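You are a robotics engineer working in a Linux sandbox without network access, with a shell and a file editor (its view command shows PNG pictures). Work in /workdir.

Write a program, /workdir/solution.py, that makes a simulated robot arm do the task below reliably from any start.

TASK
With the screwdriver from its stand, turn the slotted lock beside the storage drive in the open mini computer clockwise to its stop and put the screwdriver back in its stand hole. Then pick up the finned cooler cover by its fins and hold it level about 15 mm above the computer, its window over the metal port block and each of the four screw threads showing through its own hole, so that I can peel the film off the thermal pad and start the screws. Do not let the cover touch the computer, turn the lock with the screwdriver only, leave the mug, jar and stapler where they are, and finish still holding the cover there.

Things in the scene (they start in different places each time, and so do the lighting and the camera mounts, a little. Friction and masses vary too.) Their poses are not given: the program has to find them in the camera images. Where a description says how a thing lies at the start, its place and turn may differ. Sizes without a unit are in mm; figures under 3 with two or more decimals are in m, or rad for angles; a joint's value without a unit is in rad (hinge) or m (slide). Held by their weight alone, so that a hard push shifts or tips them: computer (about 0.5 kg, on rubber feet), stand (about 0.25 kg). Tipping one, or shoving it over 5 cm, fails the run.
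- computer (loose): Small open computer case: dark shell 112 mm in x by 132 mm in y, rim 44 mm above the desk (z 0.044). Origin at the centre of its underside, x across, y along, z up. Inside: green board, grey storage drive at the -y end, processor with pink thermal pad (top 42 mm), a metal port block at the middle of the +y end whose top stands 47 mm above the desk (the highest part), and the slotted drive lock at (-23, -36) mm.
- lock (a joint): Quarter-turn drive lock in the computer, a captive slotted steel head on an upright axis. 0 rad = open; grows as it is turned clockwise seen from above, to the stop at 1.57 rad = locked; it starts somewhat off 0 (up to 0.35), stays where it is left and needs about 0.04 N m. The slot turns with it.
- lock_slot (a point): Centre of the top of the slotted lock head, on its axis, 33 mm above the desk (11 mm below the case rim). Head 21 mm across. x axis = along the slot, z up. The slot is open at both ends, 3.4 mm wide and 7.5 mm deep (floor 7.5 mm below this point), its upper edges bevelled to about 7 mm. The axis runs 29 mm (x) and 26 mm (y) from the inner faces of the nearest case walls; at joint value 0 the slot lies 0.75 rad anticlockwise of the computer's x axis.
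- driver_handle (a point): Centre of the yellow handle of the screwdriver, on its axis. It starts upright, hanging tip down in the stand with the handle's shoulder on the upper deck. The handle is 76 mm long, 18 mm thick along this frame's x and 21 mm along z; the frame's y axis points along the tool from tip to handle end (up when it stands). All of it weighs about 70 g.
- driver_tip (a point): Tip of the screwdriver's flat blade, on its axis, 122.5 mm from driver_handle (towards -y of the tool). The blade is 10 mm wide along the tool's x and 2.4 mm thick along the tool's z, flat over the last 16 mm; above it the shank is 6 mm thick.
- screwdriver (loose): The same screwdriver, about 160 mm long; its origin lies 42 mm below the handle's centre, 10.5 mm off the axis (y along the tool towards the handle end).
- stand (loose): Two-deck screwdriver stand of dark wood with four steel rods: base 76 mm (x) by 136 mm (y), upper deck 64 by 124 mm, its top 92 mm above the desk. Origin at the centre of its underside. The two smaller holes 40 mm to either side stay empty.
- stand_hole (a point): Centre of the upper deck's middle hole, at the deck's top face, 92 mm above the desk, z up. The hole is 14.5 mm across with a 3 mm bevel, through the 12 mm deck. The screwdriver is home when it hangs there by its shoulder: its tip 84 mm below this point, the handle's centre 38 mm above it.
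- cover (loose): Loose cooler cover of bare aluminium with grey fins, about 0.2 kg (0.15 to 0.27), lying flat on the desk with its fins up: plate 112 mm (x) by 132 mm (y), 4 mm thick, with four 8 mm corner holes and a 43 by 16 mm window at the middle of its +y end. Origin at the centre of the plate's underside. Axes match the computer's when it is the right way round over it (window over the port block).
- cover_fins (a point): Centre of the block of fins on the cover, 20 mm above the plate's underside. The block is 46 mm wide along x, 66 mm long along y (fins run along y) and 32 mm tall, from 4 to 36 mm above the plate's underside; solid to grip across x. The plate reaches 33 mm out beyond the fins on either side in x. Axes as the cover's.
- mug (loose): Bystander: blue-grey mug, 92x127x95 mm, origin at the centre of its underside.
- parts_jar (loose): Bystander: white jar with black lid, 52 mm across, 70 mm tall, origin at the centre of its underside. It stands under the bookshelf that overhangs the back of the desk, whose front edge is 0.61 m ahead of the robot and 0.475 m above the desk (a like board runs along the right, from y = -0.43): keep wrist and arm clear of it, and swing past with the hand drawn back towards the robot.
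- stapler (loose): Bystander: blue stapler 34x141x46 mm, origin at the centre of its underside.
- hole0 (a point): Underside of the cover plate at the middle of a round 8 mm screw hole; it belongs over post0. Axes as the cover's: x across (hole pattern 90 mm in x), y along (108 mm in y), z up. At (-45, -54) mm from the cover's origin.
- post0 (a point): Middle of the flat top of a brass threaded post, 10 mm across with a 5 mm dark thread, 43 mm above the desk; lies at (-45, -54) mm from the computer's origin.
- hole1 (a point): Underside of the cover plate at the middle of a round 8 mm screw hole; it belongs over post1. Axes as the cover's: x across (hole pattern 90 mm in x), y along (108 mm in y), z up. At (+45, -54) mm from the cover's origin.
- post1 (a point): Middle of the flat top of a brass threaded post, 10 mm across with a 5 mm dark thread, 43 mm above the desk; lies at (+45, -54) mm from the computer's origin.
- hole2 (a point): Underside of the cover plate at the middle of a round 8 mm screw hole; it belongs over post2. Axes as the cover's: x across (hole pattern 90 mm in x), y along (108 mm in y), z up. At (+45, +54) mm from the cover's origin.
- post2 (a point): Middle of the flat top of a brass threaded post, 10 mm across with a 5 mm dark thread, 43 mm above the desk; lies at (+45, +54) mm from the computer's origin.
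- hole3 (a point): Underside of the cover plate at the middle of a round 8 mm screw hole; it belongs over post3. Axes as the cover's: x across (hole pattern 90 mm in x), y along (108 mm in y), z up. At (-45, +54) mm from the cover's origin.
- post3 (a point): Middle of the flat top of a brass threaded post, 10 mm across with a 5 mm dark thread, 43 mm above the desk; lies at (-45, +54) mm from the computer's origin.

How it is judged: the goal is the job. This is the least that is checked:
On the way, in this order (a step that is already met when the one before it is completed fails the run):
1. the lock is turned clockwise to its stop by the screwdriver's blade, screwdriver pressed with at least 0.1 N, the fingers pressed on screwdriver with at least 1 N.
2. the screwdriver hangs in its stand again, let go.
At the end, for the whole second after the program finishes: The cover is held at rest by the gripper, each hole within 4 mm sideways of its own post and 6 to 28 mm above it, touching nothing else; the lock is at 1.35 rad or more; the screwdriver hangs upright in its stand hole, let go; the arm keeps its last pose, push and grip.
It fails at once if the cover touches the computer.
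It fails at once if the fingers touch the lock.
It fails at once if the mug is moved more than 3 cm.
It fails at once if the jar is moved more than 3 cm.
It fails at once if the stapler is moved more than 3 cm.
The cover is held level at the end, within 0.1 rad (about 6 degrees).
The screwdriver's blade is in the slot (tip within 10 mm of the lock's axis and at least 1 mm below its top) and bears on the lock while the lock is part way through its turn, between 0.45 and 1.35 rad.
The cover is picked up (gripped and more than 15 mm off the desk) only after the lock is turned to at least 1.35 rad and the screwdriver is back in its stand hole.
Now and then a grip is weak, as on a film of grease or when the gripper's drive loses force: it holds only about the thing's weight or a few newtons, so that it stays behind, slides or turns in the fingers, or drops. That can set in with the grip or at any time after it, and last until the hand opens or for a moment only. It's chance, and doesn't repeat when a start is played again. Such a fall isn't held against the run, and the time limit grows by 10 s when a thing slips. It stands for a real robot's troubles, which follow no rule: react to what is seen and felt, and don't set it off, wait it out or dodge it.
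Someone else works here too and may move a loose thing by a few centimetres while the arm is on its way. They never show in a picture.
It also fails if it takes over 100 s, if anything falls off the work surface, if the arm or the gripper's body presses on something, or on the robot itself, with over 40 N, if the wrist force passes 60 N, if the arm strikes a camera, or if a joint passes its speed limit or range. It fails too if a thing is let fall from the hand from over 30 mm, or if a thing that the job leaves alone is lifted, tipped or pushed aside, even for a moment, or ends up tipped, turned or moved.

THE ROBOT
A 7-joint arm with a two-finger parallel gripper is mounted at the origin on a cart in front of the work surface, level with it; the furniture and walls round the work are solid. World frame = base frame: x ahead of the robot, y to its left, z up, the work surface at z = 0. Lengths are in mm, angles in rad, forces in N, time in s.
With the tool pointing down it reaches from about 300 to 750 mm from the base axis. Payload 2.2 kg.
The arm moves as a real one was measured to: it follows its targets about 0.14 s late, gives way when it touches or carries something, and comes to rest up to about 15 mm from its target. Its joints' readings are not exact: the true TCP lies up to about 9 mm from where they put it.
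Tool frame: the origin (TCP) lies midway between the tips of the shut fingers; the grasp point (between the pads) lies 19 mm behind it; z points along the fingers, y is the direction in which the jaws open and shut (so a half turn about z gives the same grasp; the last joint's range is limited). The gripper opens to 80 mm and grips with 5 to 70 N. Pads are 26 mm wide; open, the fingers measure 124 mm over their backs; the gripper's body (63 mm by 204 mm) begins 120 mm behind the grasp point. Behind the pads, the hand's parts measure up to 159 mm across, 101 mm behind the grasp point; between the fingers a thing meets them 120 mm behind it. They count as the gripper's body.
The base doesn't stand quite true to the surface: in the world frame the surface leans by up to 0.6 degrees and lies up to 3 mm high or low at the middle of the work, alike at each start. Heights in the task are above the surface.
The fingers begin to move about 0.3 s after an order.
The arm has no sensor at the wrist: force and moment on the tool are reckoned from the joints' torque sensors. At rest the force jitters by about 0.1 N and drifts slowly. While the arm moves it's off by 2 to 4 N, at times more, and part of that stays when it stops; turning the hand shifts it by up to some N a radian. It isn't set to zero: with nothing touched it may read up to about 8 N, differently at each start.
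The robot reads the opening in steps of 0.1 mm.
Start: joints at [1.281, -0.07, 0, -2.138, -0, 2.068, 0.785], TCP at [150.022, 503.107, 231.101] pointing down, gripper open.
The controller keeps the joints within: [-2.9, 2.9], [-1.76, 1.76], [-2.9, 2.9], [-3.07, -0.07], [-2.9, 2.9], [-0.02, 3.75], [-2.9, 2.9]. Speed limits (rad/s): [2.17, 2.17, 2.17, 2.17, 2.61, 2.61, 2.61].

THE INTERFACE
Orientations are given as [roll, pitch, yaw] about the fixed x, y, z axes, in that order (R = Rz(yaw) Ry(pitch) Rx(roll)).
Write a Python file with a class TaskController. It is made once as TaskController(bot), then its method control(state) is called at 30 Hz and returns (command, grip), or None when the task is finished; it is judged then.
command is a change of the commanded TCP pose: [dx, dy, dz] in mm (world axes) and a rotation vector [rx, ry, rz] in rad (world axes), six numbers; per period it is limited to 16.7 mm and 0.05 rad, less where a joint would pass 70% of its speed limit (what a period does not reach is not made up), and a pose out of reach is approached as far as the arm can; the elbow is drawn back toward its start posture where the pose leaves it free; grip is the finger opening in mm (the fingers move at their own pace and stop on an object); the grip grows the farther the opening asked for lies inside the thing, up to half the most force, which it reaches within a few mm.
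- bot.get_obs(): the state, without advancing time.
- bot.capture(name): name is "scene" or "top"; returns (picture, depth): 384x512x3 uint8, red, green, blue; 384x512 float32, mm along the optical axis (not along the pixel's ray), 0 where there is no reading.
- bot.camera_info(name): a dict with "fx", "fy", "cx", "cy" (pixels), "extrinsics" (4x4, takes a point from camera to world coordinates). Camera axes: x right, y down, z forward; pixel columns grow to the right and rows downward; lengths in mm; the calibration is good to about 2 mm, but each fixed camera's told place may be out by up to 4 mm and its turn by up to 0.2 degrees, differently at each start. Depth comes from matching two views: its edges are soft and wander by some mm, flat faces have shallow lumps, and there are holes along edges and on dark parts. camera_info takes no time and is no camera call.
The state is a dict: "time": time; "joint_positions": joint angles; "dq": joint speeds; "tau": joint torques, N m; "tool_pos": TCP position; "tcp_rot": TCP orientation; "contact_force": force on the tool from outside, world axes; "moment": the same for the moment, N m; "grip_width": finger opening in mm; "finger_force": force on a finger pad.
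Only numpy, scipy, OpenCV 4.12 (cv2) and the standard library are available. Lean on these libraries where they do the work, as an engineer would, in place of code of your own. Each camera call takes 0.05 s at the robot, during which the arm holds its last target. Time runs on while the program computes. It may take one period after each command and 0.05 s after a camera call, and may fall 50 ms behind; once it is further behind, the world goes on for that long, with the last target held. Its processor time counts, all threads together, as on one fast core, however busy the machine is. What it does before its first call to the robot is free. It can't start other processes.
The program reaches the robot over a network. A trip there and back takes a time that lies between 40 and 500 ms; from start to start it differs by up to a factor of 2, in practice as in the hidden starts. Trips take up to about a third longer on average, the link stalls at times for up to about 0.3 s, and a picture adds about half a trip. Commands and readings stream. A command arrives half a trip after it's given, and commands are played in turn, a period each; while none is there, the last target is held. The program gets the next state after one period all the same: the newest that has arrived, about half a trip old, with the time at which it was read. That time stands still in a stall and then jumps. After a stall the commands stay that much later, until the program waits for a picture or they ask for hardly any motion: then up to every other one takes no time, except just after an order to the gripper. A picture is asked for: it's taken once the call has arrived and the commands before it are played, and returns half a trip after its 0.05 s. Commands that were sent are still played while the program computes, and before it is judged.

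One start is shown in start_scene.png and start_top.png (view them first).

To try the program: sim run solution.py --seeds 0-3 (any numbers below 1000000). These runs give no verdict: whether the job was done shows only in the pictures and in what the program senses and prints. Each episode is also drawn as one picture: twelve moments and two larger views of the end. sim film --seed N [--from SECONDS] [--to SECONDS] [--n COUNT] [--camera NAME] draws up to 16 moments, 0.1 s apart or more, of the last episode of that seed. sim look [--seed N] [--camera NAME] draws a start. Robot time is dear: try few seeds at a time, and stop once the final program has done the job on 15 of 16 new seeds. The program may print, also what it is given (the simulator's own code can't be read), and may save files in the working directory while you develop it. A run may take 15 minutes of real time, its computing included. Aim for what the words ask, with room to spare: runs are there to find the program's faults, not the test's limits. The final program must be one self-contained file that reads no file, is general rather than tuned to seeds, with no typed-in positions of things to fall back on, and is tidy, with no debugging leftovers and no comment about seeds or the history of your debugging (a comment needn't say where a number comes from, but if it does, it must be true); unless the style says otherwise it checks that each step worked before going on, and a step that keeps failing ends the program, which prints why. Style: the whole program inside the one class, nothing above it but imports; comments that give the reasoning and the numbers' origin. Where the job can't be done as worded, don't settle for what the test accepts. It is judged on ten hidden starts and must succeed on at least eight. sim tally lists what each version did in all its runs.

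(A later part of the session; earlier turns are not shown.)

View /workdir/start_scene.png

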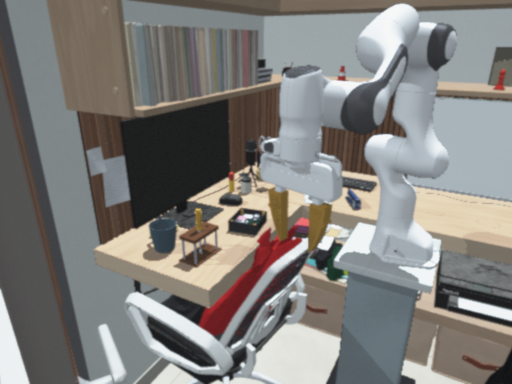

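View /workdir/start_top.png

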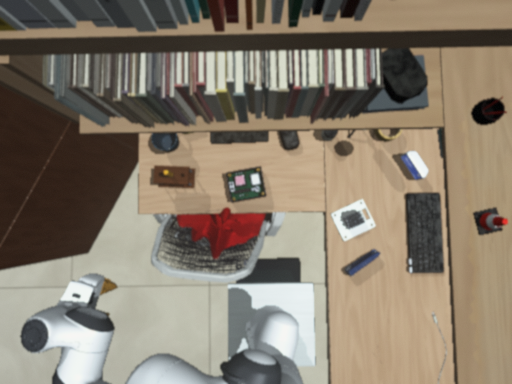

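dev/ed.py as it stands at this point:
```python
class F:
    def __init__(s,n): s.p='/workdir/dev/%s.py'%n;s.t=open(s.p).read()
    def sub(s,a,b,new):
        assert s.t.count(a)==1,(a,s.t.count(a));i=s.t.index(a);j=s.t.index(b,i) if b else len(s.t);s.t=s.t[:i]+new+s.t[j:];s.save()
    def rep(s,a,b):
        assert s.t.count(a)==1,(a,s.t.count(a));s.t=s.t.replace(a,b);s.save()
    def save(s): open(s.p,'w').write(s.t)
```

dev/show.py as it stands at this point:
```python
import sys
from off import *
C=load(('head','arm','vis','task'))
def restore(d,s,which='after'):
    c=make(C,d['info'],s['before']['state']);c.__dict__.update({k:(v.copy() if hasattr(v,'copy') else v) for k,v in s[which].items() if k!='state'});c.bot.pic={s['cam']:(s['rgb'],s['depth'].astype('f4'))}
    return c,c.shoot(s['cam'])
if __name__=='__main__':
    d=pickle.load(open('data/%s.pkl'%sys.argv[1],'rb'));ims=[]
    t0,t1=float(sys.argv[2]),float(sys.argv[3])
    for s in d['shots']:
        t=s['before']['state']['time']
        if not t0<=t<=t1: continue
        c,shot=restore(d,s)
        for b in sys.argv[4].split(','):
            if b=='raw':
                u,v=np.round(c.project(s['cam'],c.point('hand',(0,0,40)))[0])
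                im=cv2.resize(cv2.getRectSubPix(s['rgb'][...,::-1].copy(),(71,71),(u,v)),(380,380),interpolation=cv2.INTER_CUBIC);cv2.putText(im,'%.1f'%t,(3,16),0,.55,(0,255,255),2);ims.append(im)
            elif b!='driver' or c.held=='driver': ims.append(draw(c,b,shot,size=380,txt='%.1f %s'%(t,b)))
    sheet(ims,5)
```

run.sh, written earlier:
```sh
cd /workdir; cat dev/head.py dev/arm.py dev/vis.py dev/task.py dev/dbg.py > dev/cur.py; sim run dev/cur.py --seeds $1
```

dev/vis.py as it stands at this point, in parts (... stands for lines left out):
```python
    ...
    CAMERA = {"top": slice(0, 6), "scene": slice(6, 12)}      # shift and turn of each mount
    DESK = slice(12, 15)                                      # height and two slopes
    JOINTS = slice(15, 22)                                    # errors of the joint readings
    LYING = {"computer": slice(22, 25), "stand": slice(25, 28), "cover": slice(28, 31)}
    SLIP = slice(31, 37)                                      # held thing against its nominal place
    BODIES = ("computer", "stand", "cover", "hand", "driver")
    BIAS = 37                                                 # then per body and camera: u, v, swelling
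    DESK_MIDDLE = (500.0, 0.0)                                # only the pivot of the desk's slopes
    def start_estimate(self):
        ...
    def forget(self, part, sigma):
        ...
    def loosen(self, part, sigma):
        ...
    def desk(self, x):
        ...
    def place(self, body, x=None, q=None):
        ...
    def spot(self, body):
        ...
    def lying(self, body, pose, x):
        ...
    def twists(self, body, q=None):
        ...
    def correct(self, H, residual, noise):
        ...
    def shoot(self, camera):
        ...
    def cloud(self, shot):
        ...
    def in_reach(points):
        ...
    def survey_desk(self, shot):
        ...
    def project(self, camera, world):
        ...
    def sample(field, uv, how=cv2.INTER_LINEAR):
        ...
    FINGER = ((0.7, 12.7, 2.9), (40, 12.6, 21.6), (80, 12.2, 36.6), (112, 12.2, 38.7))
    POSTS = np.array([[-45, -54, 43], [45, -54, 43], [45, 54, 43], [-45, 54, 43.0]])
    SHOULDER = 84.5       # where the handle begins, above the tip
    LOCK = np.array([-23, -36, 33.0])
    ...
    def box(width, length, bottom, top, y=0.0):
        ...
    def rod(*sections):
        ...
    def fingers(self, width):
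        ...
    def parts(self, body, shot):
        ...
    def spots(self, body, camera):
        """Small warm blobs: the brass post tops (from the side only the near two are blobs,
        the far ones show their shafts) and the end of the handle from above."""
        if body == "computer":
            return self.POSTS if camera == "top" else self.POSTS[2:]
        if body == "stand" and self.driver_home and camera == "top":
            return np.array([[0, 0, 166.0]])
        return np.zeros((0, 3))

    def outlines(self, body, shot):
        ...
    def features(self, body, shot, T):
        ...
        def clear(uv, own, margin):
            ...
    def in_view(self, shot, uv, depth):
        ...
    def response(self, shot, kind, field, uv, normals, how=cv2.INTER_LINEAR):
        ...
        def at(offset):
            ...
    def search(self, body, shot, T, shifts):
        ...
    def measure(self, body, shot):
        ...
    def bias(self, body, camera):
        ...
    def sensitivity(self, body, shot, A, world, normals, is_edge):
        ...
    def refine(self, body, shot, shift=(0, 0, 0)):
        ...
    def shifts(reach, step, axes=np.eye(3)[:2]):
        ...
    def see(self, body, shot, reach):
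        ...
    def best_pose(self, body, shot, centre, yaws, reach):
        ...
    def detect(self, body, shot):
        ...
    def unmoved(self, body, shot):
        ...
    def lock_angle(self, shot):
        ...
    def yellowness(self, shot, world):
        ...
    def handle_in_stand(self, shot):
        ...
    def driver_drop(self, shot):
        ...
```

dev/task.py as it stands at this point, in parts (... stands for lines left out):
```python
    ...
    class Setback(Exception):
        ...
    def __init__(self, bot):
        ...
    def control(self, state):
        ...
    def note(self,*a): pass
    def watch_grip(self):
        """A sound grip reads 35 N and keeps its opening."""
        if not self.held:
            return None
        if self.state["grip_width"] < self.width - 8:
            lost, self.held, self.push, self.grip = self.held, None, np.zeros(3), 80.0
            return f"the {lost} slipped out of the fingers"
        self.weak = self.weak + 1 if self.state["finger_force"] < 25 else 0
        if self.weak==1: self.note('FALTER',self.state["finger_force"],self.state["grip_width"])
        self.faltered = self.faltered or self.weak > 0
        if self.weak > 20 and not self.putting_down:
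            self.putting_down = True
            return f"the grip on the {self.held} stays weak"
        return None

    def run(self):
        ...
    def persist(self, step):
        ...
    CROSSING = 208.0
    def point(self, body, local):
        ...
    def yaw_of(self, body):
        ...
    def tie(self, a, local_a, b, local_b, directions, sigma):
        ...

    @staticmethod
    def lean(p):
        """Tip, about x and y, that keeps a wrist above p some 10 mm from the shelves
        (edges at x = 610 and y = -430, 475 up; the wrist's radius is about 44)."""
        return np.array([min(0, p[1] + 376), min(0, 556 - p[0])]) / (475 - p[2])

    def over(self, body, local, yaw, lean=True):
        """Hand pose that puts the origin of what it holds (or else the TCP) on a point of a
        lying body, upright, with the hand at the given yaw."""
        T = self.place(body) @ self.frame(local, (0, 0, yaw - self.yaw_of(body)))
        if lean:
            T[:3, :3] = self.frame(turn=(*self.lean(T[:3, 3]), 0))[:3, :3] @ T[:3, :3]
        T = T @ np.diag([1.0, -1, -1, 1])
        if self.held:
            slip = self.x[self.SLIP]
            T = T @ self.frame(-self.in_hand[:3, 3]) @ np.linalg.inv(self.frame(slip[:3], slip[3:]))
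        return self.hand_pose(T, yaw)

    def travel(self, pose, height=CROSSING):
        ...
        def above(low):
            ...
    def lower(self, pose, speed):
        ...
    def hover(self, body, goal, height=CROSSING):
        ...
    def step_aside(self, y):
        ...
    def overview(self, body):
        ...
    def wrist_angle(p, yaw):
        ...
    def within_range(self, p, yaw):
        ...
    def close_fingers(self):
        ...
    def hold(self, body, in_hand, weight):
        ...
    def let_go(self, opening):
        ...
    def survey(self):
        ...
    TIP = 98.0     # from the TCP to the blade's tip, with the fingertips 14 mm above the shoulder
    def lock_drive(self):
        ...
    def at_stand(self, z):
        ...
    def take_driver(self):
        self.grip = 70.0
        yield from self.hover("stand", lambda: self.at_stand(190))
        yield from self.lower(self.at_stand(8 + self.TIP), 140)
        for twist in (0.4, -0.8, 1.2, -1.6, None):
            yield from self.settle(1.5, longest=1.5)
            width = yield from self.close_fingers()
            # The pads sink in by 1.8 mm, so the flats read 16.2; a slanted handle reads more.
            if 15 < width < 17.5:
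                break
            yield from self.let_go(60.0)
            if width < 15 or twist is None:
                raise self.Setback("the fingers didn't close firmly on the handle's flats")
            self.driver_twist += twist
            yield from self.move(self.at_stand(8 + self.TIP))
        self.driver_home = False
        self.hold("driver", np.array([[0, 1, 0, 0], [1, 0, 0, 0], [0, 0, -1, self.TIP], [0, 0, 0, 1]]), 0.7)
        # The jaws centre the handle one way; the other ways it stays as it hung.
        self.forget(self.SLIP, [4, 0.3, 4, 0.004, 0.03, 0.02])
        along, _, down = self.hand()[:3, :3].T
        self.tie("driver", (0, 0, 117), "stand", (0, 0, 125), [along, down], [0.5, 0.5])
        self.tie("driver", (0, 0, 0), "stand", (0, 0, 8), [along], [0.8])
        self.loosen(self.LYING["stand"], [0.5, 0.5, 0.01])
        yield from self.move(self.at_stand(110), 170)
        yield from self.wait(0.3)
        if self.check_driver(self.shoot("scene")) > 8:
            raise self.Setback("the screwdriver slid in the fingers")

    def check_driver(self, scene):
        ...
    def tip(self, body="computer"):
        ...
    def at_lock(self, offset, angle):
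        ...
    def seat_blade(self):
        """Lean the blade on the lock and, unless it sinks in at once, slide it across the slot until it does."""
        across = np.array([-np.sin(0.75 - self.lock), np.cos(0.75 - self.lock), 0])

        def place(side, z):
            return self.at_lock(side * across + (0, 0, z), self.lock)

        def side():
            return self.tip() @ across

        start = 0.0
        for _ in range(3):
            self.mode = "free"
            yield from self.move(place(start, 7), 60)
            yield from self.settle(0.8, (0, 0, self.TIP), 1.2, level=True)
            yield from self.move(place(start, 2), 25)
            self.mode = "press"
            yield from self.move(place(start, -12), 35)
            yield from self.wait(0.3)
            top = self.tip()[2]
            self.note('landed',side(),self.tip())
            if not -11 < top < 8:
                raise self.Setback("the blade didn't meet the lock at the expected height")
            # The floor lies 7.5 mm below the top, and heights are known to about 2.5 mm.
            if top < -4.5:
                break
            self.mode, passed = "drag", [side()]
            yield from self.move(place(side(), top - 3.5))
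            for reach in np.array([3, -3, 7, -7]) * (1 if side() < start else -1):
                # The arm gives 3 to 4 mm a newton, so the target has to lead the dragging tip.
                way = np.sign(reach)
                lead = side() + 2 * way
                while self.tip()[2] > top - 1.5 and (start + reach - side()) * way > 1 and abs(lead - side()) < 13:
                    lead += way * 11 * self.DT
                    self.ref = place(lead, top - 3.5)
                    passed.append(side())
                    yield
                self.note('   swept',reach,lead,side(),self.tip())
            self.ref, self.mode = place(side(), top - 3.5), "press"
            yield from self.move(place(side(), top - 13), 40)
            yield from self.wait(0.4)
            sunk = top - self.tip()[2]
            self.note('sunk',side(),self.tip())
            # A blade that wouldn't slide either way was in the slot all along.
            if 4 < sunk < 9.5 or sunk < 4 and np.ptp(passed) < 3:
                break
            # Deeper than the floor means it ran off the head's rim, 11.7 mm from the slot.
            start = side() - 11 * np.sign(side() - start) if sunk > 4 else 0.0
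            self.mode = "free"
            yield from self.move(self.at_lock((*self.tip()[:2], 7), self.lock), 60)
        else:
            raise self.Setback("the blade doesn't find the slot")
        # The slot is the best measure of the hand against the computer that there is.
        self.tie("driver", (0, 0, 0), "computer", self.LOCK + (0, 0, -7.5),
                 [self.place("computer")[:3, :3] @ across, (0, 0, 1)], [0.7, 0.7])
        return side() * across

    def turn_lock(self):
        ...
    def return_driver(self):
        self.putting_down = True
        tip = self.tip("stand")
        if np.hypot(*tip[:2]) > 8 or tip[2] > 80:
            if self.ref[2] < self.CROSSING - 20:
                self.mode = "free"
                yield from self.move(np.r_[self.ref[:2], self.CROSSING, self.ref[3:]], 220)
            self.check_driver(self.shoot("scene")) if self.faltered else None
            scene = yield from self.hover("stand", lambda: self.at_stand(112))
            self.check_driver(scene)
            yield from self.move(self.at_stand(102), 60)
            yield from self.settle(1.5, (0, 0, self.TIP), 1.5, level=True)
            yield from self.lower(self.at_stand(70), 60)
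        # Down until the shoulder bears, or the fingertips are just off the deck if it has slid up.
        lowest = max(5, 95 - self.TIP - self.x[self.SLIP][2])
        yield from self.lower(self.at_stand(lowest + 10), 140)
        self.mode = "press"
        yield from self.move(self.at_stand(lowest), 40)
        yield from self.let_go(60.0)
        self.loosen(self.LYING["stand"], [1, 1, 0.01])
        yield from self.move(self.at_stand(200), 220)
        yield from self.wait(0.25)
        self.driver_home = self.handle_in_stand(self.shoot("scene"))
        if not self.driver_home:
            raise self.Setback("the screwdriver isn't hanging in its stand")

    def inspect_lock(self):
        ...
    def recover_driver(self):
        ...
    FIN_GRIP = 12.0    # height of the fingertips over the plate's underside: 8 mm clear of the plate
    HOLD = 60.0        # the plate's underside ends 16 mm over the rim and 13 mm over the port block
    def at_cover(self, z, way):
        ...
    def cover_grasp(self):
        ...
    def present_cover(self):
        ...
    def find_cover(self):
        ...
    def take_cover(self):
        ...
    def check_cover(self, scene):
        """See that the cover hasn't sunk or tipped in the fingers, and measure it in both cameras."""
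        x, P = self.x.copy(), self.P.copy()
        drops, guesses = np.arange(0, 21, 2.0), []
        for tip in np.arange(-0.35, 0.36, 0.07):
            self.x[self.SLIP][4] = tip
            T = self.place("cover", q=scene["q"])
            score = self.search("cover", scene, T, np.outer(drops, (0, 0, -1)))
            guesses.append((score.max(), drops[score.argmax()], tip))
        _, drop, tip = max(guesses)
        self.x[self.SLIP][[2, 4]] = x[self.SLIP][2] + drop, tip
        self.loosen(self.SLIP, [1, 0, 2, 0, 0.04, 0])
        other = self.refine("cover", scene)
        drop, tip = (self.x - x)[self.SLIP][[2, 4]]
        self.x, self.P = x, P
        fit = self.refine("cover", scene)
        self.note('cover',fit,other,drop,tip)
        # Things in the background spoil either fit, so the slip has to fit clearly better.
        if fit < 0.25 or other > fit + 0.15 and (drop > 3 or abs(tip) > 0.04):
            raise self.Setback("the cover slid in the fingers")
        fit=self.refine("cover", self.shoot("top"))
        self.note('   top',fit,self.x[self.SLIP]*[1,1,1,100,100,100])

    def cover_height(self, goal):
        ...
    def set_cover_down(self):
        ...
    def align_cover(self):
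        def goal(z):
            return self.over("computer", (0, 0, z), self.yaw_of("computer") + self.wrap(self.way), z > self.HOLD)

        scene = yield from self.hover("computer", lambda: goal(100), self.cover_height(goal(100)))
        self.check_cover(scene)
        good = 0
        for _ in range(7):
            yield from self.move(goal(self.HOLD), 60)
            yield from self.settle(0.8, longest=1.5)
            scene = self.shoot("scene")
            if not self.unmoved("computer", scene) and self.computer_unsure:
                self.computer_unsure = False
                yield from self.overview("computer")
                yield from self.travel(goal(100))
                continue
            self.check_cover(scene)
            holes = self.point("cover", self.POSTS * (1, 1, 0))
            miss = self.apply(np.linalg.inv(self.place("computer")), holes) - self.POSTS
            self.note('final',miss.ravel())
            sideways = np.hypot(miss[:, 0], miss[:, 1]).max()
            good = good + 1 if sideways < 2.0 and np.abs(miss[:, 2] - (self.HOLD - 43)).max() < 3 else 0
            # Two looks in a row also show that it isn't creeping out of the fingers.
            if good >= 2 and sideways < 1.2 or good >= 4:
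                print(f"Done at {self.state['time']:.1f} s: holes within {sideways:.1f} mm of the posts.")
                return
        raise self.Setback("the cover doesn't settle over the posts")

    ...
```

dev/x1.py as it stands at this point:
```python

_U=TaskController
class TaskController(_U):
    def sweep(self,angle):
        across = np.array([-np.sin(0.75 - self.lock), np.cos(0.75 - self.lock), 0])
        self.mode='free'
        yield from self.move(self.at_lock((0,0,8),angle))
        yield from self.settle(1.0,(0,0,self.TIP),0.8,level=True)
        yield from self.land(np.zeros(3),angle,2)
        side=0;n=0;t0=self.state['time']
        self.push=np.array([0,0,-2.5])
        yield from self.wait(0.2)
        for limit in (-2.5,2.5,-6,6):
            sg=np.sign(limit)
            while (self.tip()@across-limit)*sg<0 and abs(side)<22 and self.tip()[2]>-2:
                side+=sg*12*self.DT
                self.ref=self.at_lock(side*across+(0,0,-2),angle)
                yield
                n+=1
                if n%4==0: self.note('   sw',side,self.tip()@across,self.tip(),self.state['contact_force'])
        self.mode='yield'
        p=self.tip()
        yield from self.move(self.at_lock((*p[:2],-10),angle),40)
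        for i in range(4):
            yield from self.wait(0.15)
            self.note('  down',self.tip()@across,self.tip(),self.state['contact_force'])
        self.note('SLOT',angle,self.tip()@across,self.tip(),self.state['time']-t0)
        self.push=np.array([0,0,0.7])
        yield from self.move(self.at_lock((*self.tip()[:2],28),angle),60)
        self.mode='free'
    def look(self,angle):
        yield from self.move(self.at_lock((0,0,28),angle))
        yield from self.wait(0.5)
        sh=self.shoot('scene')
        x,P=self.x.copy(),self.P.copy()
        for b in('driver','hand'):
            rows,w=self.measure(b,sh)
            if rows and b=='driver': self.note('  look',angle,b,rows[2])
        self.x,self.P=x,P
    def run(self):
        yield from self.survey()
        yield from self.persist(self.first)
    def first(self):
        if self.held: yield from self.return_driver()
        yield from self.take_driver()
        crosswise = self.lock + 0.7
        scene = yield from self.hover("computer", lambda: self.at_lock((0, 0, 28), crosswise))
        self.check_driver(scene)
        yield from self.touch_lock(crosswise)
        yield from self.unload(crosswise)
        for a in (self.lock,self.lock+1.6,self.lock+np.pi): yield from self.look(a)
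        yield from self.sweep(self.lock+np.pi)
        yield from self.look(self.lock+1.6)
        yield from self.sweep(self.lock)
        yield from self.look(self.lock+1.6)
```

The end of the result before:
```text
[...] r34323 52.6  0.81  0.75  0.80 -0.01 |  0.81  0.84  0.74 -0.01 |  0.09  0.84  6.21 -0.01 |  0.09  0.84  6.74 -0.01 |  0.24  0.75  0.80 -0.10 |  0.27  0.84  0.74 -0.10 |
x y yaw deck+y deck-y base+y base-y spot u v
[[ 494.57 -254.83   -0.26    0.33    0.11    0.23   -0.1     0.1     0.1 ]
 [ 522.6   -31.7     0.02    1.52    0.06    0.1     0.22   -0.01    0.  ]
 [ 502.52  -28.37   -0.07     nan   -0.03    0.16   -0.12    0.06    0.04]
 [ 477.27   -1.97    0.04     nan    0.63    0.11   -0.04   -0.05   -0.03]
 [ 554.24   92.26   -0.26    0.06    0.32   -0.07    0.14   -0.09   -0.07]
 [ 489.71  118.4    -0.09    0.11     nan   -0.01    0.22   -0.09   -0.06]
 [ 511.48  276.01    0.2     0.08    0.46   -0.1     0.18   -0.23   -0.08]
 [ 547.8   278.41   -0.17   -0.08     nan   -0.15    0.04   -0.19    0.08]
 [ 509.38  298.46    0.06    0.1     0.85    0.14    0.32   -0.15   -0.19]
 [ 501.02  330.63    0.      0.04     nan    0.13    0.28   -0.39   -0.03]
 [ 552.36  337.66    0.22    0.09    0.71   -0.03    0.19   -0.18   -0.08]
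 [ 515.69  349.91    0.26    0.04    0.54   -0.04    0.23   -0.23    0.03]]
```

```bash
cd /workdir/dev; python3 - <<'E'
from ed import F
a,v,t=F('arm'),F('vis'),F('task')
v.rep('''            return self.POSTS if camera == "top" else self.POSTS[2:]''','''            # From above a little of the shaft shows too, which puts the blob 3 mm lower.
            return self.POSTS - (0, 0, 3) if camera == "top" else self.POSTS[2:]''')
t.sub('    def over(self','        T = T @ np.diag([1.0, -1, -1, 1])\n        if self.held','''    def over(self, body, local, yaw, forward=0.0):
        """Hand pose that puts the origin of what it holds (or else the TCP) on a point of a
        lying body, with the hand at the given yaw. It leans forward by as much as asked
        or as the shelves demand, and not at all if forward is None."""
        T = self.place(body) @ self.frame(local, (0, 0, yaw - self.yaw_of(body)))
        if forward is not None:
            lean = np.minimum(self.lean(T[:3, 3]), (0, -forward))
            T[:3, :3] = self.frame(turn=(*lean, 0))[:3, :3] @ T[:3, :3]
''')
t.rep('''            yield from self.settle(1.5, longest=1.5)
            width = yield''','''            yield from self.settle(2.0, longest=1.5, level=True)
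            width = yield''')
t.rep('''        yield from self.move(self.at_stand(110), 170)
''','''        # What the jaws don't fix is then turned across the side camera's view, to be measured.
        sight = self.point("stand", (0, 0, 0)) - self.place("scene")[:3, 3]
        self.driver_twist = np.arctan2(sight[1], sight[0]) - self.yaw_of("stand")
        self.loosen(self.SLIP, [1, 0, 0, 0, 0.01, 0])
        yield from self.move(self.at_stand(110), 170)
''')
t.rep('''            lost, self.held, self.push, self.grip = self.held, None, np.zeros(3), 80.0
''','''            lost, self.held, self.push, self.grip = self.held, None, np.zeros(3), 80.0
            if lost == "driver":
                self.driver_twist = self.hand_pose(self.hand(), self.ref[5])[5] - self.yaw_of("stand") - np.pi / 2
''')
t.sub('''            for reach in np.array([3, -3, 7, -7])''','''            self.ref, self.mode''','''            for reach in np.array([3, -3, 7, -7]) * (1 if side() < start else -1):
                # The arm gives 3 to 4 mm a newton, so the target has to lead the dragging tip.
                way = np.sign(reach)
                lead = side() + 2 * way
                while self.tip()[2] > top - 0.8 and (start + reach - side()) * way > 0 and abs(lead - side()) < 13:
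                    lead += way * 11 * self.DT
                    self.ref = place(lead, top - 3.5)
                    passed.append(side())
                    yield
                self.note('   swept',reach,lead,side(),self.tip())
''')
t.sub('''        # The slot is the best''','''        return side() * across''','''        # Sideways the tip gives by a few mm in the soft pads, and may stay a little askew.
        self.tie("driver", (0, 0, 0), "computer", self.LOCK + (0, 0, -7.5),
                 [self.place("computer")[:3, :3] @ across, (0, 0, 1)], [2.0, 0.7])
        self.loosen(self.SLIP, [0.5, 0, 0, 0, 0.015, 0])
''')
t.sub('''            if self.ref[2] < self.CROSSING - 20:''','''            self.check_driver(scene)
            yield from self.move(self.at_stand(102)''','''            height = self.CROSSING + max(0, self.x[self.SLIP][2])
            if self.ref[2] < height - 20:
                self.mode = "free"
                yield from self.move(np.r_[self.ref[:2], height, self.ref[3:]], 220)
            if self.faltered:
                self.check_driver(self.shoot("scene"))
            scene = yield from self.hover("stand", lambda: self.at_stand(112))
''')
t.rep("if fit < 0.25 or other > fit + 0.15 and","if fit < 0.3 or other > fit + 0.27 and")
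t.rep('''        def goal(z):
            return self.over("computer", (0, 0, z), self.yaw_of("computer") + self.wrap(self.way), z > self.HOLD)

        scene = yield from self.hover("computer", lambda: goal(100), self.cover_height(goal(100)))
''','''        def goal(z, forward=None):
            return self.over("computer", (0, 0, z), self.yaw_of("computer") + self.wrap(self.way), forward)

        # Leaning forward brings the cover out from under the wrist, into the top camera's view.
        scene = yield from self.hover("computer", lambda: goal(115, 0.3), self.cover_height(goal(115)))
''')
t.rep("yield from self.move(goal(self.HOLD), 60)","yield from self.move(goal(self.HOLD), 70)")
t.rep("yield from self.travel(goal(100))","yield from self.travel(goal(115, 0.0))")
t.rep('''        fit=self.refine("cover", self.shoot("top"))
        self.note('   top',fit,''','''        p0=self.point("cover",(0,0,0))-self.point("computer",(0,0,0))
        fit=self.refine("cover", self.shoot("top"))
        self.note('   top',fit,self.point("cover",(0,0,0))-self.point("computer",(0,0,0))-p0,''')
E
cd ..; bash dev/run.sh 1,2,5,6,7 | grep -v "hand \["
```

```text
seed 1: ran (61.73 s, 0.56 s of it while the program computed)
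  peaks (forces smoothed over 0.04 s; joint_speed as a share of its limit): {'wrist_N': 8.71, 'joint_speed': 0.52}
  printed:
      0.3 found [ 533.6  -287.74   -0.1   503.94  -27.49   -0.07  511.27  303.12    2.17] 0.202
      8.2 unmoved stand 0.719 0.719 0.795 [-1.23  2.83  0.01]
     10.6 closed 16.16
     10.7 FALTER 20.301 16.867
    At 11.3 s: the grip on the driver stays weak
     15.5 unmoved stand 0.69 0.694 0.705 [-1.87  1.51 -0.  ]
     17.9 closed 16.16
     19.5 driver False -0.5 0.818 [-1.3  -0.   -0.11  0.   -0.04  0.  ]
     22.7 unmoved computer 0.622 0.622 0.903 [ 1.63 -1.34 -0.  ]
     22.7 driver False -0.5 1.0 [-1.5   0.02 -0.07 -0.06 -0.13 -0.  ]
     25.1 landed -0.673 [ 0.5  -0.48  1.53]
     26.4    swept 3 12.874 3.305 [-0.8   3.38  2.18]
     27.5    swept -3 -10.795 -3.371 [ 0.9  -3.4   0.23]
     27.5    swept 7 -1.371 -3.371 [ 0.9  -3.4   0.23]
     27.5    swept -7 -5.371 -3.371 [ 0.9  -3.4   0.23]
     28.4 sunk -3.915 [ 2.76 -2.9  -5.37]
     28.4 seat [  0.91  -1.49 -12.  ] [ 1.67 -1.03 -6.51]
     31.6 turned [ 2.42 -2.95 -6.51] [-6.41 -2.97  2.8 ]
     35.0 unmoved stand 0.649 0.679 0.733 [-0.39  1.33  0.  ]
     35.0 driver False -0.5 0.818 [-1.62  0.04  0.08 -0.08  1.1  -0.  ]
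     41.0 lock here 1.535 [ 0.01  0.05 -0.  ]
     44.8 unmoved cover 0.9 0.9 1.0 [-1.1   1.64 -0.01]
     46.9 closed 43.531
     48.1 cover 1.0 1.0 0.967 0.008
     48.3    top 1.0 [-0.22 -0.21 -0.24] [ 0.24 -0.01  0.55 -0.09  0.21  0.04]
     54.4 unmoved computer 0.55 0.55 0.692 [ 0.6   0.14 -0.  ]
     54.4 cover 0.692 0.708 7.706 -0.138
     54.6    top 1.0 [-0.16  0.61 -0.21] [ 0.16  0.05  0.52 -0.09  0.23 -0.01]
     57.7 unmoved computer 0.431 0.431 0.75 [ 1.1  -3.28  0.01]
     57.7 cover 0.68 0.72 1.806 -0.016
     58.0    top 0.0 [-0.01 -0.07  0.01] [ 0.12  0.05  0.53 -0.08  0.25 -0.01]
     58.0 final [ 0.6   1.04 16.98  0.6   1.17 17.04  0.44  1.17 17.12  0.44  1.04 17.05]
     60.1 unmoved computer 0.473 0.473 0.688 [ 1.01 -2.73  0.01]
     60.1 cover 0.591 0.591 1.84 -0.015
     60.3    top 0.0 [-0.01 -0.   -0.01] [ 0.06  0.04  0.5  -0.07  0.28 -0.02]
     60.3 final [ 0.79  0.26 17.2   0.79  0.32 17.29  0.72  0.32 17.26  0.72  0.26 17.18]
    Done at 60.3 s: holes within 0.8 mm of the posts.
    LOG r96831
seed 2: ran (60.63 s, 0.42 s of it while the program computed)
  peaks (forces smoothed over 0.04 s; joint_speed as a share of its limit): {'wrist_N': 8.1, 'joint_speed': 0.52}; upsets: ['computer was moved 19 mm at 15.1 s']
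  printed:
      0.4 found [ 542.9  -220.09   -0.04  497.9   333.91    0.    480.66   78.36   -3.13] 0.026
      8.0 unmoved stand 0.795 0.795 0.862 [-1.14  2.05 -0.  ]
     10.3 closed 16.16
     12.1 driver False -0.5 1.0 [-0.46  0.   -0.47 -0.    0.15 -0.  ]
     16.1 unmoved computer 0.526 0.837 0.978 [14.98 -7.29 -0.03]
     18.6 overview computer [16.72 -8.45  0.12]
     21.6 unmoved computer 0.816 0.816 0.957 [-0.99  0.85 -0.01]
     21.6 driver False 1.5 1.0 [-0.92  0.08 -0.38 -0.04  0.06 -0.  ]
     24.0 landed -0.885 [ 0.6  -0.65  0.93]
     25.3    swept 3 12.427 3.375 [-1.42  3.25  1.39]
     26.3    swept -3 -9.992 -2.904 [ 2.05 -2.06 -0.12]
     26.3    swept 7 -0.904 -2.904 [ 2.05 -2.06 -0.12]
     26.3    swept -7 -4.904 -2.904 [ 2.05 -2.06 -0.12]
     27.2 sunk -4.762 [ 3.27 -3.46 -6.2 ]
     27.2 seat [  1.66  -1.88 -12.  ] [ 1.98 -1.6  -7.11]
     30.6 turned [ 1.82 -2.92 -7.08] [-1.91 -1.78  0.36]
     36.0 unmoved stand 0.869 0.869 1.0 [-0.86  1.5  -0.01]
     36.0 driver False 0.5 1.0 [-0.68  0.1   0.08 -0.06  0.28  0.  ]
     41.0 lock here 1.521 [-0.03  0.08  0.  ]
     44.6 unmoved cover 0.871 0.871 0.781 [-0.33  1.4  -0.  ]
     46.8 closed 43.935
     48.0 cover 1.0 1.0 0.16 0.003
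     48.2    top 1.0 [-0.45 -0.02 -0.14] [-0.41  0.04  0.28 -0.03 -0.05  0.08]
     53.3 unmoved computer 0.846 0.846 0.951 [-0.75  0.49 -0.01]
     53.3 cover 0.769 0.846 5.478 -0.055
     53.5    top 1.0 [-0.3  -0.12 -0.04] [-0.87  0.15  0.18 -0.04 -0.03  0.11]
     56.7 unmoved computer 0.821 0.821 0.893 [-0.12  0.93  0.01]
     56.7 cover 0.92 0.88 1.64 -0.009
     57.0    top 0.0 [-0.01 -0.03 -0.01] [-0.99  0.12  0.09 -0.06 -0.16  0.15]
     57.0 final [ 0.78 -0.35 16.93  0.78 -0.6  16.86  1.08 -0.6  16.88  1.08 -0.35 16.95]
     59.0 unmoved computer 0.828 0.828 0.897 [-0.06  0.73  0.01]
     59.0 cover 0.88 0.88 1.546 -0.006
     59.3    top 0.0 [-0.1   0.04  0.11] [-1.04  0.11  0.03 -0.1  -0.19  0.18]
     59.3 final [-0.12 -0.28 16.82 -0.12 -0.66 16.72  0.33 -0.66 16.62  0.34 -0.28 16.72]
    Done at 59.3 s: holes within 0.7 mm of the posts.
    LOG r47895
seed 5: ran (50.22 s, 0.63 s of it while the program computed)
  peaks (forces smoothed over 0.04 s; joint_speed as a share of its limit): {'wrist_N': 6.78, 'joint_speed': 0.52}
  printed:
      0.5 found [ 500.94   50.32    0.18  553.37  339.58    0.22  501.11 -205.3     1.29] 0.188
      9.6 unmoved stand 0.729 0.729 0.74 [-0.91  1.59 -0.  ]
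     11.9 closed 16.16
     13.9 driver False 0.5 0.909 [-1.41 -0.    0.3  -0.    0.21 -0.  ]
     17.5 unmoved computer 0.834 0.834 0.88 [ 0.28 -0.22  0.  ]
     17.5 driver False -1.5 1.0 [-1.46  0.    0.38  0.    0.22 -0.  ]
     20.7 landed -0.866 [ 0.92 -0.44 -7.81]
     20.7 seat [  0.31  -0.49 -12.  ] [ 0.75 -0.21 -7.65]
     24.0 turned [ 2.12 -0.9  -7.31] [ 1.6  -6.36  0.99]
     27.7 unmoved stand 0.683 0.683 0.714 [-0.94  1.34 -0.  ]
     27.7 driver False 1.5 0.727 [-1.79  0.01  0.32 -0.01  0.41 -0.  ]
     32.7 lock here 1.604 [ 0.19 -0.07 -0.  ]
     37.5 unmoved cover 0.901 0.901 0.926 [ 0.38 -1.18 -0.02]
     39.7 closed 43.935
     40.9 cover 0.926 0.926 -0.748 0.012
     41.1    top 1.0 [ 0.02  0.03 -0.04] [0.05 0.01 0.2  0.11 0.15 0.07]
     44.3 unmoved computer 0.802 0.802 0.881 [-0.   -0.01  0.01]
     44.3 cover 1.0 1.0 -0.064 -0.003
     44.6    top 1.0 [-0.17  0.74  0.14] [-0.69  0.02 -0.11  0.14  0.04  0.08]
     47.5 unmoved computer 0.77 0.77 1.0 [-0.23  0.49 -0.  ]
     47.5 cover 0.828 0.828 -0.091 -0.002
     47.8    top 1.0 [-0.01 -0.01 -0.02] [-0.6   0.02 -0.04  0.08  0.03  0.1 ]
     47.8 final [-0.08 -0.4  17.15 -0.08 -0.56 17.1   0.11 -0.56 16.96  0.11 -0.4  17.01]
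     48.5 unmoved computer 0.773 0.773 1.0 [-0.24  0.46 -0.  ]
     48.5 cover 0.897 0.862 0.044 -0.0
     48.8    top 1.0 [ 0.05 -0.04 -0.  ] [-0.56  0.01 -0.04  0.03  0.04  0.12]
     48.8 final [ 0.11 -0.2  17.11  0.11 -0.26 17.03  0.18 -0.26 16.99  0.18 -0.2  17.06]
    Done at 48.8 s: holes within 0.3 mm of the posts.
    LOG r9417
seed 6: ran (56.23 s, 0.7 s of it while the program computed)
  peaks (forces smoothed over 0.04 s; joint_speed as a share of its limit): {'wrist_N': 8.25, 'joint_speed': 0.53}
  printed:
      0.4 found [ 527.52 -348.13    0.24  515.04  275.49    0.2   500.91  -40.76   -1.55] 0.277
      9.6 unmoved stand 0.846 0.846 0.854 [-0.43  0.47 -0.  ]
     12.0 closed 16.16
     14.1 driver False -0.5 0.455 [ 0.91  0.   -0.19 -0.    0.32 -0.  ]
     18.6 unmoved computer 0.821 0.821 0.976 [-2.75 -1.75  0.01]
     18.6 driver False 0.5 0.636 [ 1.25 -0.04 -0.27  0.05  0.49 -0.  ]
     21.1 landed -0.541 [-0.05 -0.63  0.43]
     22.4    swept 3 12.388 3.148 [-1.73  2.65  1.14]
     23.4    swept -3 -9.852 -2.156 [ 2.06 -1.37 -1.05]
     23.4    swept 7 -0.156 -2.156 [ 2.06 -1.37 -1.05]
     23.4    swept -7 -4.156 -2.156 [ 2.06 -1.37 -1.05]
     24.3 sunk -3.289 [ 2.17 -2.58 -6.26]
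     24.3 seat [  0.82  -1.6  -12.  ] [ 1.68 -1.15 -7.17]
     27.3 turned [ 0.63 -3.35 -7.18] [2.31 0.47 4.86]
     33.0 unmoved stand 0.908 0.908 1.0 [0.29 0.44 0.  ]
     33.0 driver False -0.5 0.0 [ 1.33 -0.03 -0.04  0.03  0.87 -0.  ]
     38.1 lock here 1.478 [ 0.08  0.24 -0.  ]
     41.8 unmoved cover 0.922 0.922 0.933 [ 0.01 -0.85 -0.02]
     44.0 closed 43.834
     45.4 cover 1.0 1.0 -0.635 0.011
     45.6    top 0.0 [-0.22  0.02 -0.14] [ 0.01 -0.    0.76  0.06  0.14  0.05]
     49.8 unmoved computer 0.784 0.784 0.921 [-1.63  2.76  0.01]
     49.8 cover 0.455 0.385 -0.322 -0.129
     50.1    top 1.0 [ 0.47 -1.07  0.06] [-0.77  0.02  0.89  0.    0.02  0.16]
     53.4 unmoved computer 0.834 0.834 0.885 [-0.57 -0.58 -0.  ]
     53.4 cover 0.87 0.81 3.892 0.055
     53.6    top 0.0 [-0.03 -0.15  0.13] [-0.78  0.02  0.9  -0.03 -0.03  0.15]
     53.6 final [ 0.98 -1.07 16.6   0.98 -1.06 16.52  0.97 -1.06 16.23  0.97 -1.08 16.31]
     54.4 unmoved computer 0.844 0.844 0.885 [-0.42  0.09 -0.01]
     54.4 cover 0.909 0.905 3.418 0.05
     54.7    top 0.0 [ 0.01 -0.03  0.06] [-0.77  0.02  0.9  -0.04 -0.03  0.16]
     54.7 final [-0.21 -0.33 17.13 -0.21 -0.37 16.85 -0.17 -0.37 16.88 -0.17 -0.33 17.16]
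    Done at 54.7 s: holes within 0.4 mm of the posts.
    LOG r82146
seed 7: ran (52.3 s, 0.58 s of it while the program computed)
  peaks (forces smoothed over 0.04 s; joint_speed as a share of its limit): {'wrist_N': 7.24, 'joint_speed': 0.51}
  printed:
      0.3 found [ 497.42  314.96    0.23  486.7   120.3    -0.09  480.47 -221.33    3.13] 0.088
      7.6 unmoved stand 0.839 0.839 0.846 [-0.93  2.17  0.  ]
      9.9 closed 16.16
     11.8 driver False 0.5 0.727 [-2.16 -0.   -0.32  0.   -0.68 -0.  ]
     15.7 unmoved computer 0.856 0.856 0.952 [-0.15  0.81  0.01]
     15.7 driver False 0.5 1.0 [-2.5   0.05 -0.11 -0.07 -0.91 -0.02]
     18.0 landed -1.946 [ 1.75 -1.11 -6.12]
     18.0 seat [  0.82  -1.05 -12.  ] [ 1.35 -0.64 -6.65]
     21.4 turned [ 1.04 -1.76 -6.59] [-0.88 -3.6   3.08]
     24.8 unmoved stand 0.944 0.944 1.0 [-0.83  1.51 -0.  ]
     24.8 driver False -0.5 0.727 [-2.74  0.08  0.27 -0.1  -1.37 -0.03]
     30.6 lock here 1.565 [ 0.23  0.11 -0.  ]
     35.5 unmoved cover 0.898 0.898 1.0 [-0.4   0.09  0.  ]
     37.7 closed 43.935
     38.8 cover 0.96 0.96 0.794 0.002
     39.0    top 1.0 [ 0.    0.08 -0.04] [ 0.08 -0.03  1.03 -0.1   0.01  0.01]
     46.5 unmoved computer 0.814 0.814 0.902 [-0.84  1.95  0.02]
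     46.5 cover 1.0 1.0 -0.11 -0.001
     46.7    top 1.0 [-1.08  0.89  0.36] [ 0.83 -0.13  0.35 -0.04  0.12  0.1 ]
     49.7 unmoved computer 0.812 0.812 1.0 [-0.56  1.32  0.  ]
     49.7 cover 0.868 0.868 0.15 0.007
     49.9    top 1.0 [ 0.12 -0.03 -0.  ] [ 0.8  -0.11  0.24 -0.02  0.28  0.05]
     49.9 final [ 0.06 -0.28 17.12  0.06 -0.42 17.12  0.22 -0.42 17.43  0.22 -0.28 17.44]
     50.6 unmoved computer 0.802 0.802 0.975 [-0.42  0.37  0.01]
     50.6 cover 0.868 0.921 0.242 0.005
     50.9    top 1.0 [-0.01  0.04  0.01] [ 0.8  -0.12  0.3   0.01  0.39  0.02]
     50.9 final [ 0.   -0.11 17.12  0.   -0.33 17.1   0.27 -0.33 17.2   0.27 -0.11 17.22]
    Done at 50.9 s: holes within 0.4 mm of the posts.
    LOG r87701
seed 1 drawn, picture: /workdir/pics/film_51_1.png
seed 2 drawn, picture: /workdir/pics/film_51_2.png
seed 5 drawn, picture: /workdir/pics/film_51_5.png
seed 6 drawn, picture: /workdir/pics/film_51_6.png
seed 7 drawn, picture: /workdir/pics/film_51_7.png
5 run
```

```bash
cd /workdir/dev; cat > t18.py <<'E'
from show import *
L={'r31063':19.2,'r96831':28.4,'r47895':27.2,'r66492':26.6,'r34323':21.8,'r9417':20.7,'r82146':24.3,'r87701':18.0}
for n,ts in L.items():
    d=pickle.load(open('../data/%s.pkl'%n,'rb'));S=d['shots'];st=[l[1] for l in d['log'] if l[1]['time']>ts-.1][0]
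    pre=[s for s in S if s['before']['state']['time']<ts];slip=pre[-1]['after']['x'][31:37];out=[]
    for var in ('base','noplane','noscenethings','nohandscene','all'):
        c=make(C,d['info'],S[0]['before']['state']);c.note=lambda*a:0
        def sh(s):
            c.bot.pic={s['cam']:(s['rgb'],s['depth'].astype('f4'))};c.bot.obs=s['before']['state'];return c.shoot(s['cam'])
        top=sh(S[0])
        x,P=c.x.copy(),c.P.copy();sc=sh(S[1])
        if var in('noplane','all'): c.x,c.P=x,P
        for b in c.LYING:
            c.detect(b,top)
            if var not in('noscenethings','all'): c.see(b,sc,14)
        lock=c.lock_angle(top);c.see('hand',sc,18)
        if var in('nohandscene','all'): c.loosen(c.bias('hand','scene'),[0,2,0])
        for i in(2,4):
            t,s=sh(S[i]),sh(S[i+1]);c.see('hand',s,10);c.see('hand',t,14)
        tops=[s for s in pre[6:] if s['cam']=='top']
        if tops: c.detect('computer',sh(tops[-1]))
        c.state=st;c.held='driver';c.in_hand=pre[-1]['after']['in_hand'];c.x[31:37]=slip
        t=c.tip();a=.75-lock;out.append(np.array([t@[-np.sin(a),np.cos(a),0],t@[np.cos(a),np.sin(a),0],t[2]]))
    print(n,'%5.0f'%c.x[23],*[' '.join('%5.1f'%v for v in a)+' |' for a in out],c.x[15:22]*1e3)
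E
python3 t18.py
```

```text
r31063   100  -0.4  -1.2  -8.3 |  -0.5  -1.1  -8.2 |   0.7  -1.6  -9.5 |  -0.2  -1.4  -8.7 |   0.2  -1.7 -12.4 | [ 3.84  1.81  2.94 -6.29  3.72 -3.65 -1.08]
r96831  -292  -4.0   0.4  -5.7 |  -4.1   0.2  -4.9 |  -3.0  -0.2  -7.5 |  -3.9  -0.0  -6.0 |  -3.5   0.1  -9.2 | [ 4.44  2.93  3.36 -6.8   1.71 -0.99  1.75]
r47895  -233  -4.3  -0.9  -6.0 |  -3.9  -0.7  -4.8 |  -3.5  -0.5  -8.3 |  -4.5  -0.9  -5.6 |  -4.2  -0.4  -7.7 | [ 3.02  2.92  3.45 -0.09  5.32 -1.98 -0.36]
r66492   350   3.7   0.9  -6.4 |   2.5   1.1  -7.9 |   3.1   2.6  -6.5 |   3.5   0.4  -7.1 |   2.1   2.4  -9.6 | [ 3.08  1.06  3.77 -1.45  2.84 -3.17  0.82]
r34323   116  -3.2  -0.4  -8.7 |  -3.6  -0.2  -9.2 |  -3.1   0.4  -9.5 |  -2.8  -1.2  -9.3 |  -3.2   0.1 -12.2 | [ 4.82 -2.09  3.3  -7.74  2.69 -3.82  0.17]
r9417    48  -1.5   0.5  -7.2 |  -1.5   0.9  -6.7 |  -0.5   0.3  -8.4 |  -1.2   0.4  -7.7 |  -1.1   0.5  -8.9 | [ 4.21  0.34  2.33 -6.28  4.8  -3.12  2.38]
r82146  -347  -2.3  -0.2  -6.0 |  -2.8  -0.2  -6.7 |  -2.3  -0.3  -5.8 |  -1.9  -0.7  -6.6 |  -2.6  -0.3  -8.6 | [ 3.63 -0.31  3.7  -4.05  3.49 -2.91  0.49]
r87701   313  -2.7   0.7  -6.8 |  -2.0   0.9  -6.2 |  -1.8   1.7  -9.0 |  -2.8   1.1  -6.2 |  -2.3   2.0  -8.0 | [ 4.29  0.54  3.25 -3.6   3.8  -0.87  1.02]
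```

```bash
cd /workdir/dev; cat > t19.py <<'E'
from show import *
def shots_of(name):
    if name=='e':
        D=[pickle.load(open('../data/%s.pkl'%n,'rb')) for n in('e1','e5')];pics=D[0]['pics']+D[1]['pics'][1:]
        return D[0]['info'],[(k,a[k],s) for n,a,s in pics for k in('top','scene')]
    d=pickle.load(open('../data/%s.pkl'%name,'rb'))
    return d['info'],[(s['cam'],(s['rgb'],s['depth'].astype('f4')),s['before']['state']) for s in d['shots'] if s['before']['held']!='cover' ]
tot=[]
for name in ['e','cal3b']+'r31063 r96831 r47895 r66492 r34323 r9417 r82146 r87701'.split():
    info,S=shots_of(name);c=make(C,info,S[0][2]);sh=[]
    for k,p,s in S: c.bot.pic={k:p};c.bot.obs=s;sh.append(c.shoot(k))
    for b in c.LYING: c.detect(b,sh[0]);c.see(b,sh[1],14)
    x0,P0=c.x.copy(),c.P.copy();c.see('hand',sh[1],18)
    for s in sh[2:]:
        if s['camera']=='scene': c.see('hand',s,8)
    for s in sh[2:6]:
        if s['camera']=='top': c.see('hand',s,12)
    n=len(x0);I=np.zeros((n+2,)*2);I[:n,:n]=np.linalg.inv(P0);I[n:,n:]=np.eye(2)/9;b=np.zeros(n+2);xs,Ps=c.x.copy(),c.P.copy();cnt=0
    for s in sh[1:]:
        c.x,c.P=xs.copy(),Ps.copy();c.loosen(c.JOINTS,[.002]*7)
        T=c.place('hand',q=s['q'])
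        if s['camera']=='top' and T[0,2]<.3: continue
        if c.refine('hand',s)<.55: continue
        (world,nrm,off,sig,e),w=c.measure('hand',s);A=c.twists('hand',s['q'])-c.twists(s['camera']);A2=np.zeros((6,n));A2[:3,:2]=T[:3,:2]
        H=c.sensitivity('hand',s,A,world,nrm,e);X=c.sensitivity('hand',s,A2,world,nrm,e)[:,:2]
        r=off+H@(c.x-x0);H=np.c_[H,X];cm=np.c_[nrm*(.12,.25),.1*e];W=np.linalg.inv(np.diag(.35**2*(1+(off/.45)**2)**2)+cm@cm.T);I+=H.T@W@H;b+=H.T@W@r;cnt+=1
    dx=np.linalg.solve(I,b);sd=np.sqrt(np.diag(np.linalg.inv(I)));print(name,cnt,dx[n:],sd[n:],(x0+dx[:n])[15:22]*1e3)
    k=list(range(12,22))+[n,n+1];Cv=np.linalg.inv(I)[np.ix_(k,k)];m=np.r_[(x0+dx[:n])[12:22],dx[n:]];pr=np.diag(1/np.r_[2,.007,.007,[.005]*7,3,3]**2);tot.append((np.linalg.inv(Cv)-pr,np.linalg.inv(Cv)@m))
Ii=sum(t[0] for t in tot[1:])+pr;m=np.linalg.solve(Ii,sum(t[1] for t in tot[1:]));sc=np.r_[1,[1e3]*9,1,1];print(m*sc,np.sqrt(np.diag(np.linalg.inv(Ii)))*sc)
E
python3 t19.py
```

```text
e 22 [-0.29  0.09] [0.35 0.19] [ 2.57 -2.41  3.02 -5.09  6.64 -3.44  1.39]
cal3b 40 [0.4  0.08] [0.6  0.41] [ 5.63  0.49  1.15 -4.26  5.81 -4.02  0.91]
r31063 12 [ 0.01 -0.16] [0.52 0.45] [ 3.52 -3.72  1.96 -8.21  6.82 -1.81  0.11]
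r96831 9 [0.45 0.02] [0.92 0.57] [ 4.75 -2.19  3.05 -8.37  2.73 -0.88  2.59]
r47895 7 [-1.28  0.1 ] [1.02 0.52] [ 3.39  1.27  4.06  0.06  4.03 -4.02  2.02]
r66492 12 [0.63 0.53] [0.66 0.49] [ 3.9   0.51  4.41 -1.03  6.06 -4.07  2.41]
r34323 11 [-0.29 -0.05] [0.88 0.58] [ 4.57 -4.41  2.81 -8.26  5.   -1.84  0.04]
r9417 8 [0.79 0.05] [1.04 0.63] [ 3.6  -0.95  3.3  -7.17  5.55 -2.91  2.47]
r82146 9 [ 1.02 -0.02] [0.92 0.63] [ 3.28 -2.98  3.27 -3.31  4.35 -4.32  2.55]
r87701 8 [-0.13  0.02] [0.48 0.45] [ 4.92 -0.29  2.9  -5.21  1.57 -1.68  3.21]
[ 0.09  7.44 -4.66  6.31 -0.59  1.12 -4.63  5.42 -3.77  2.06  0.21  0.14] [0.47 0.83 0.51 1.85 0.64 1.74 0.65 1.14 0.89 1.42 0.22 0.17]
```

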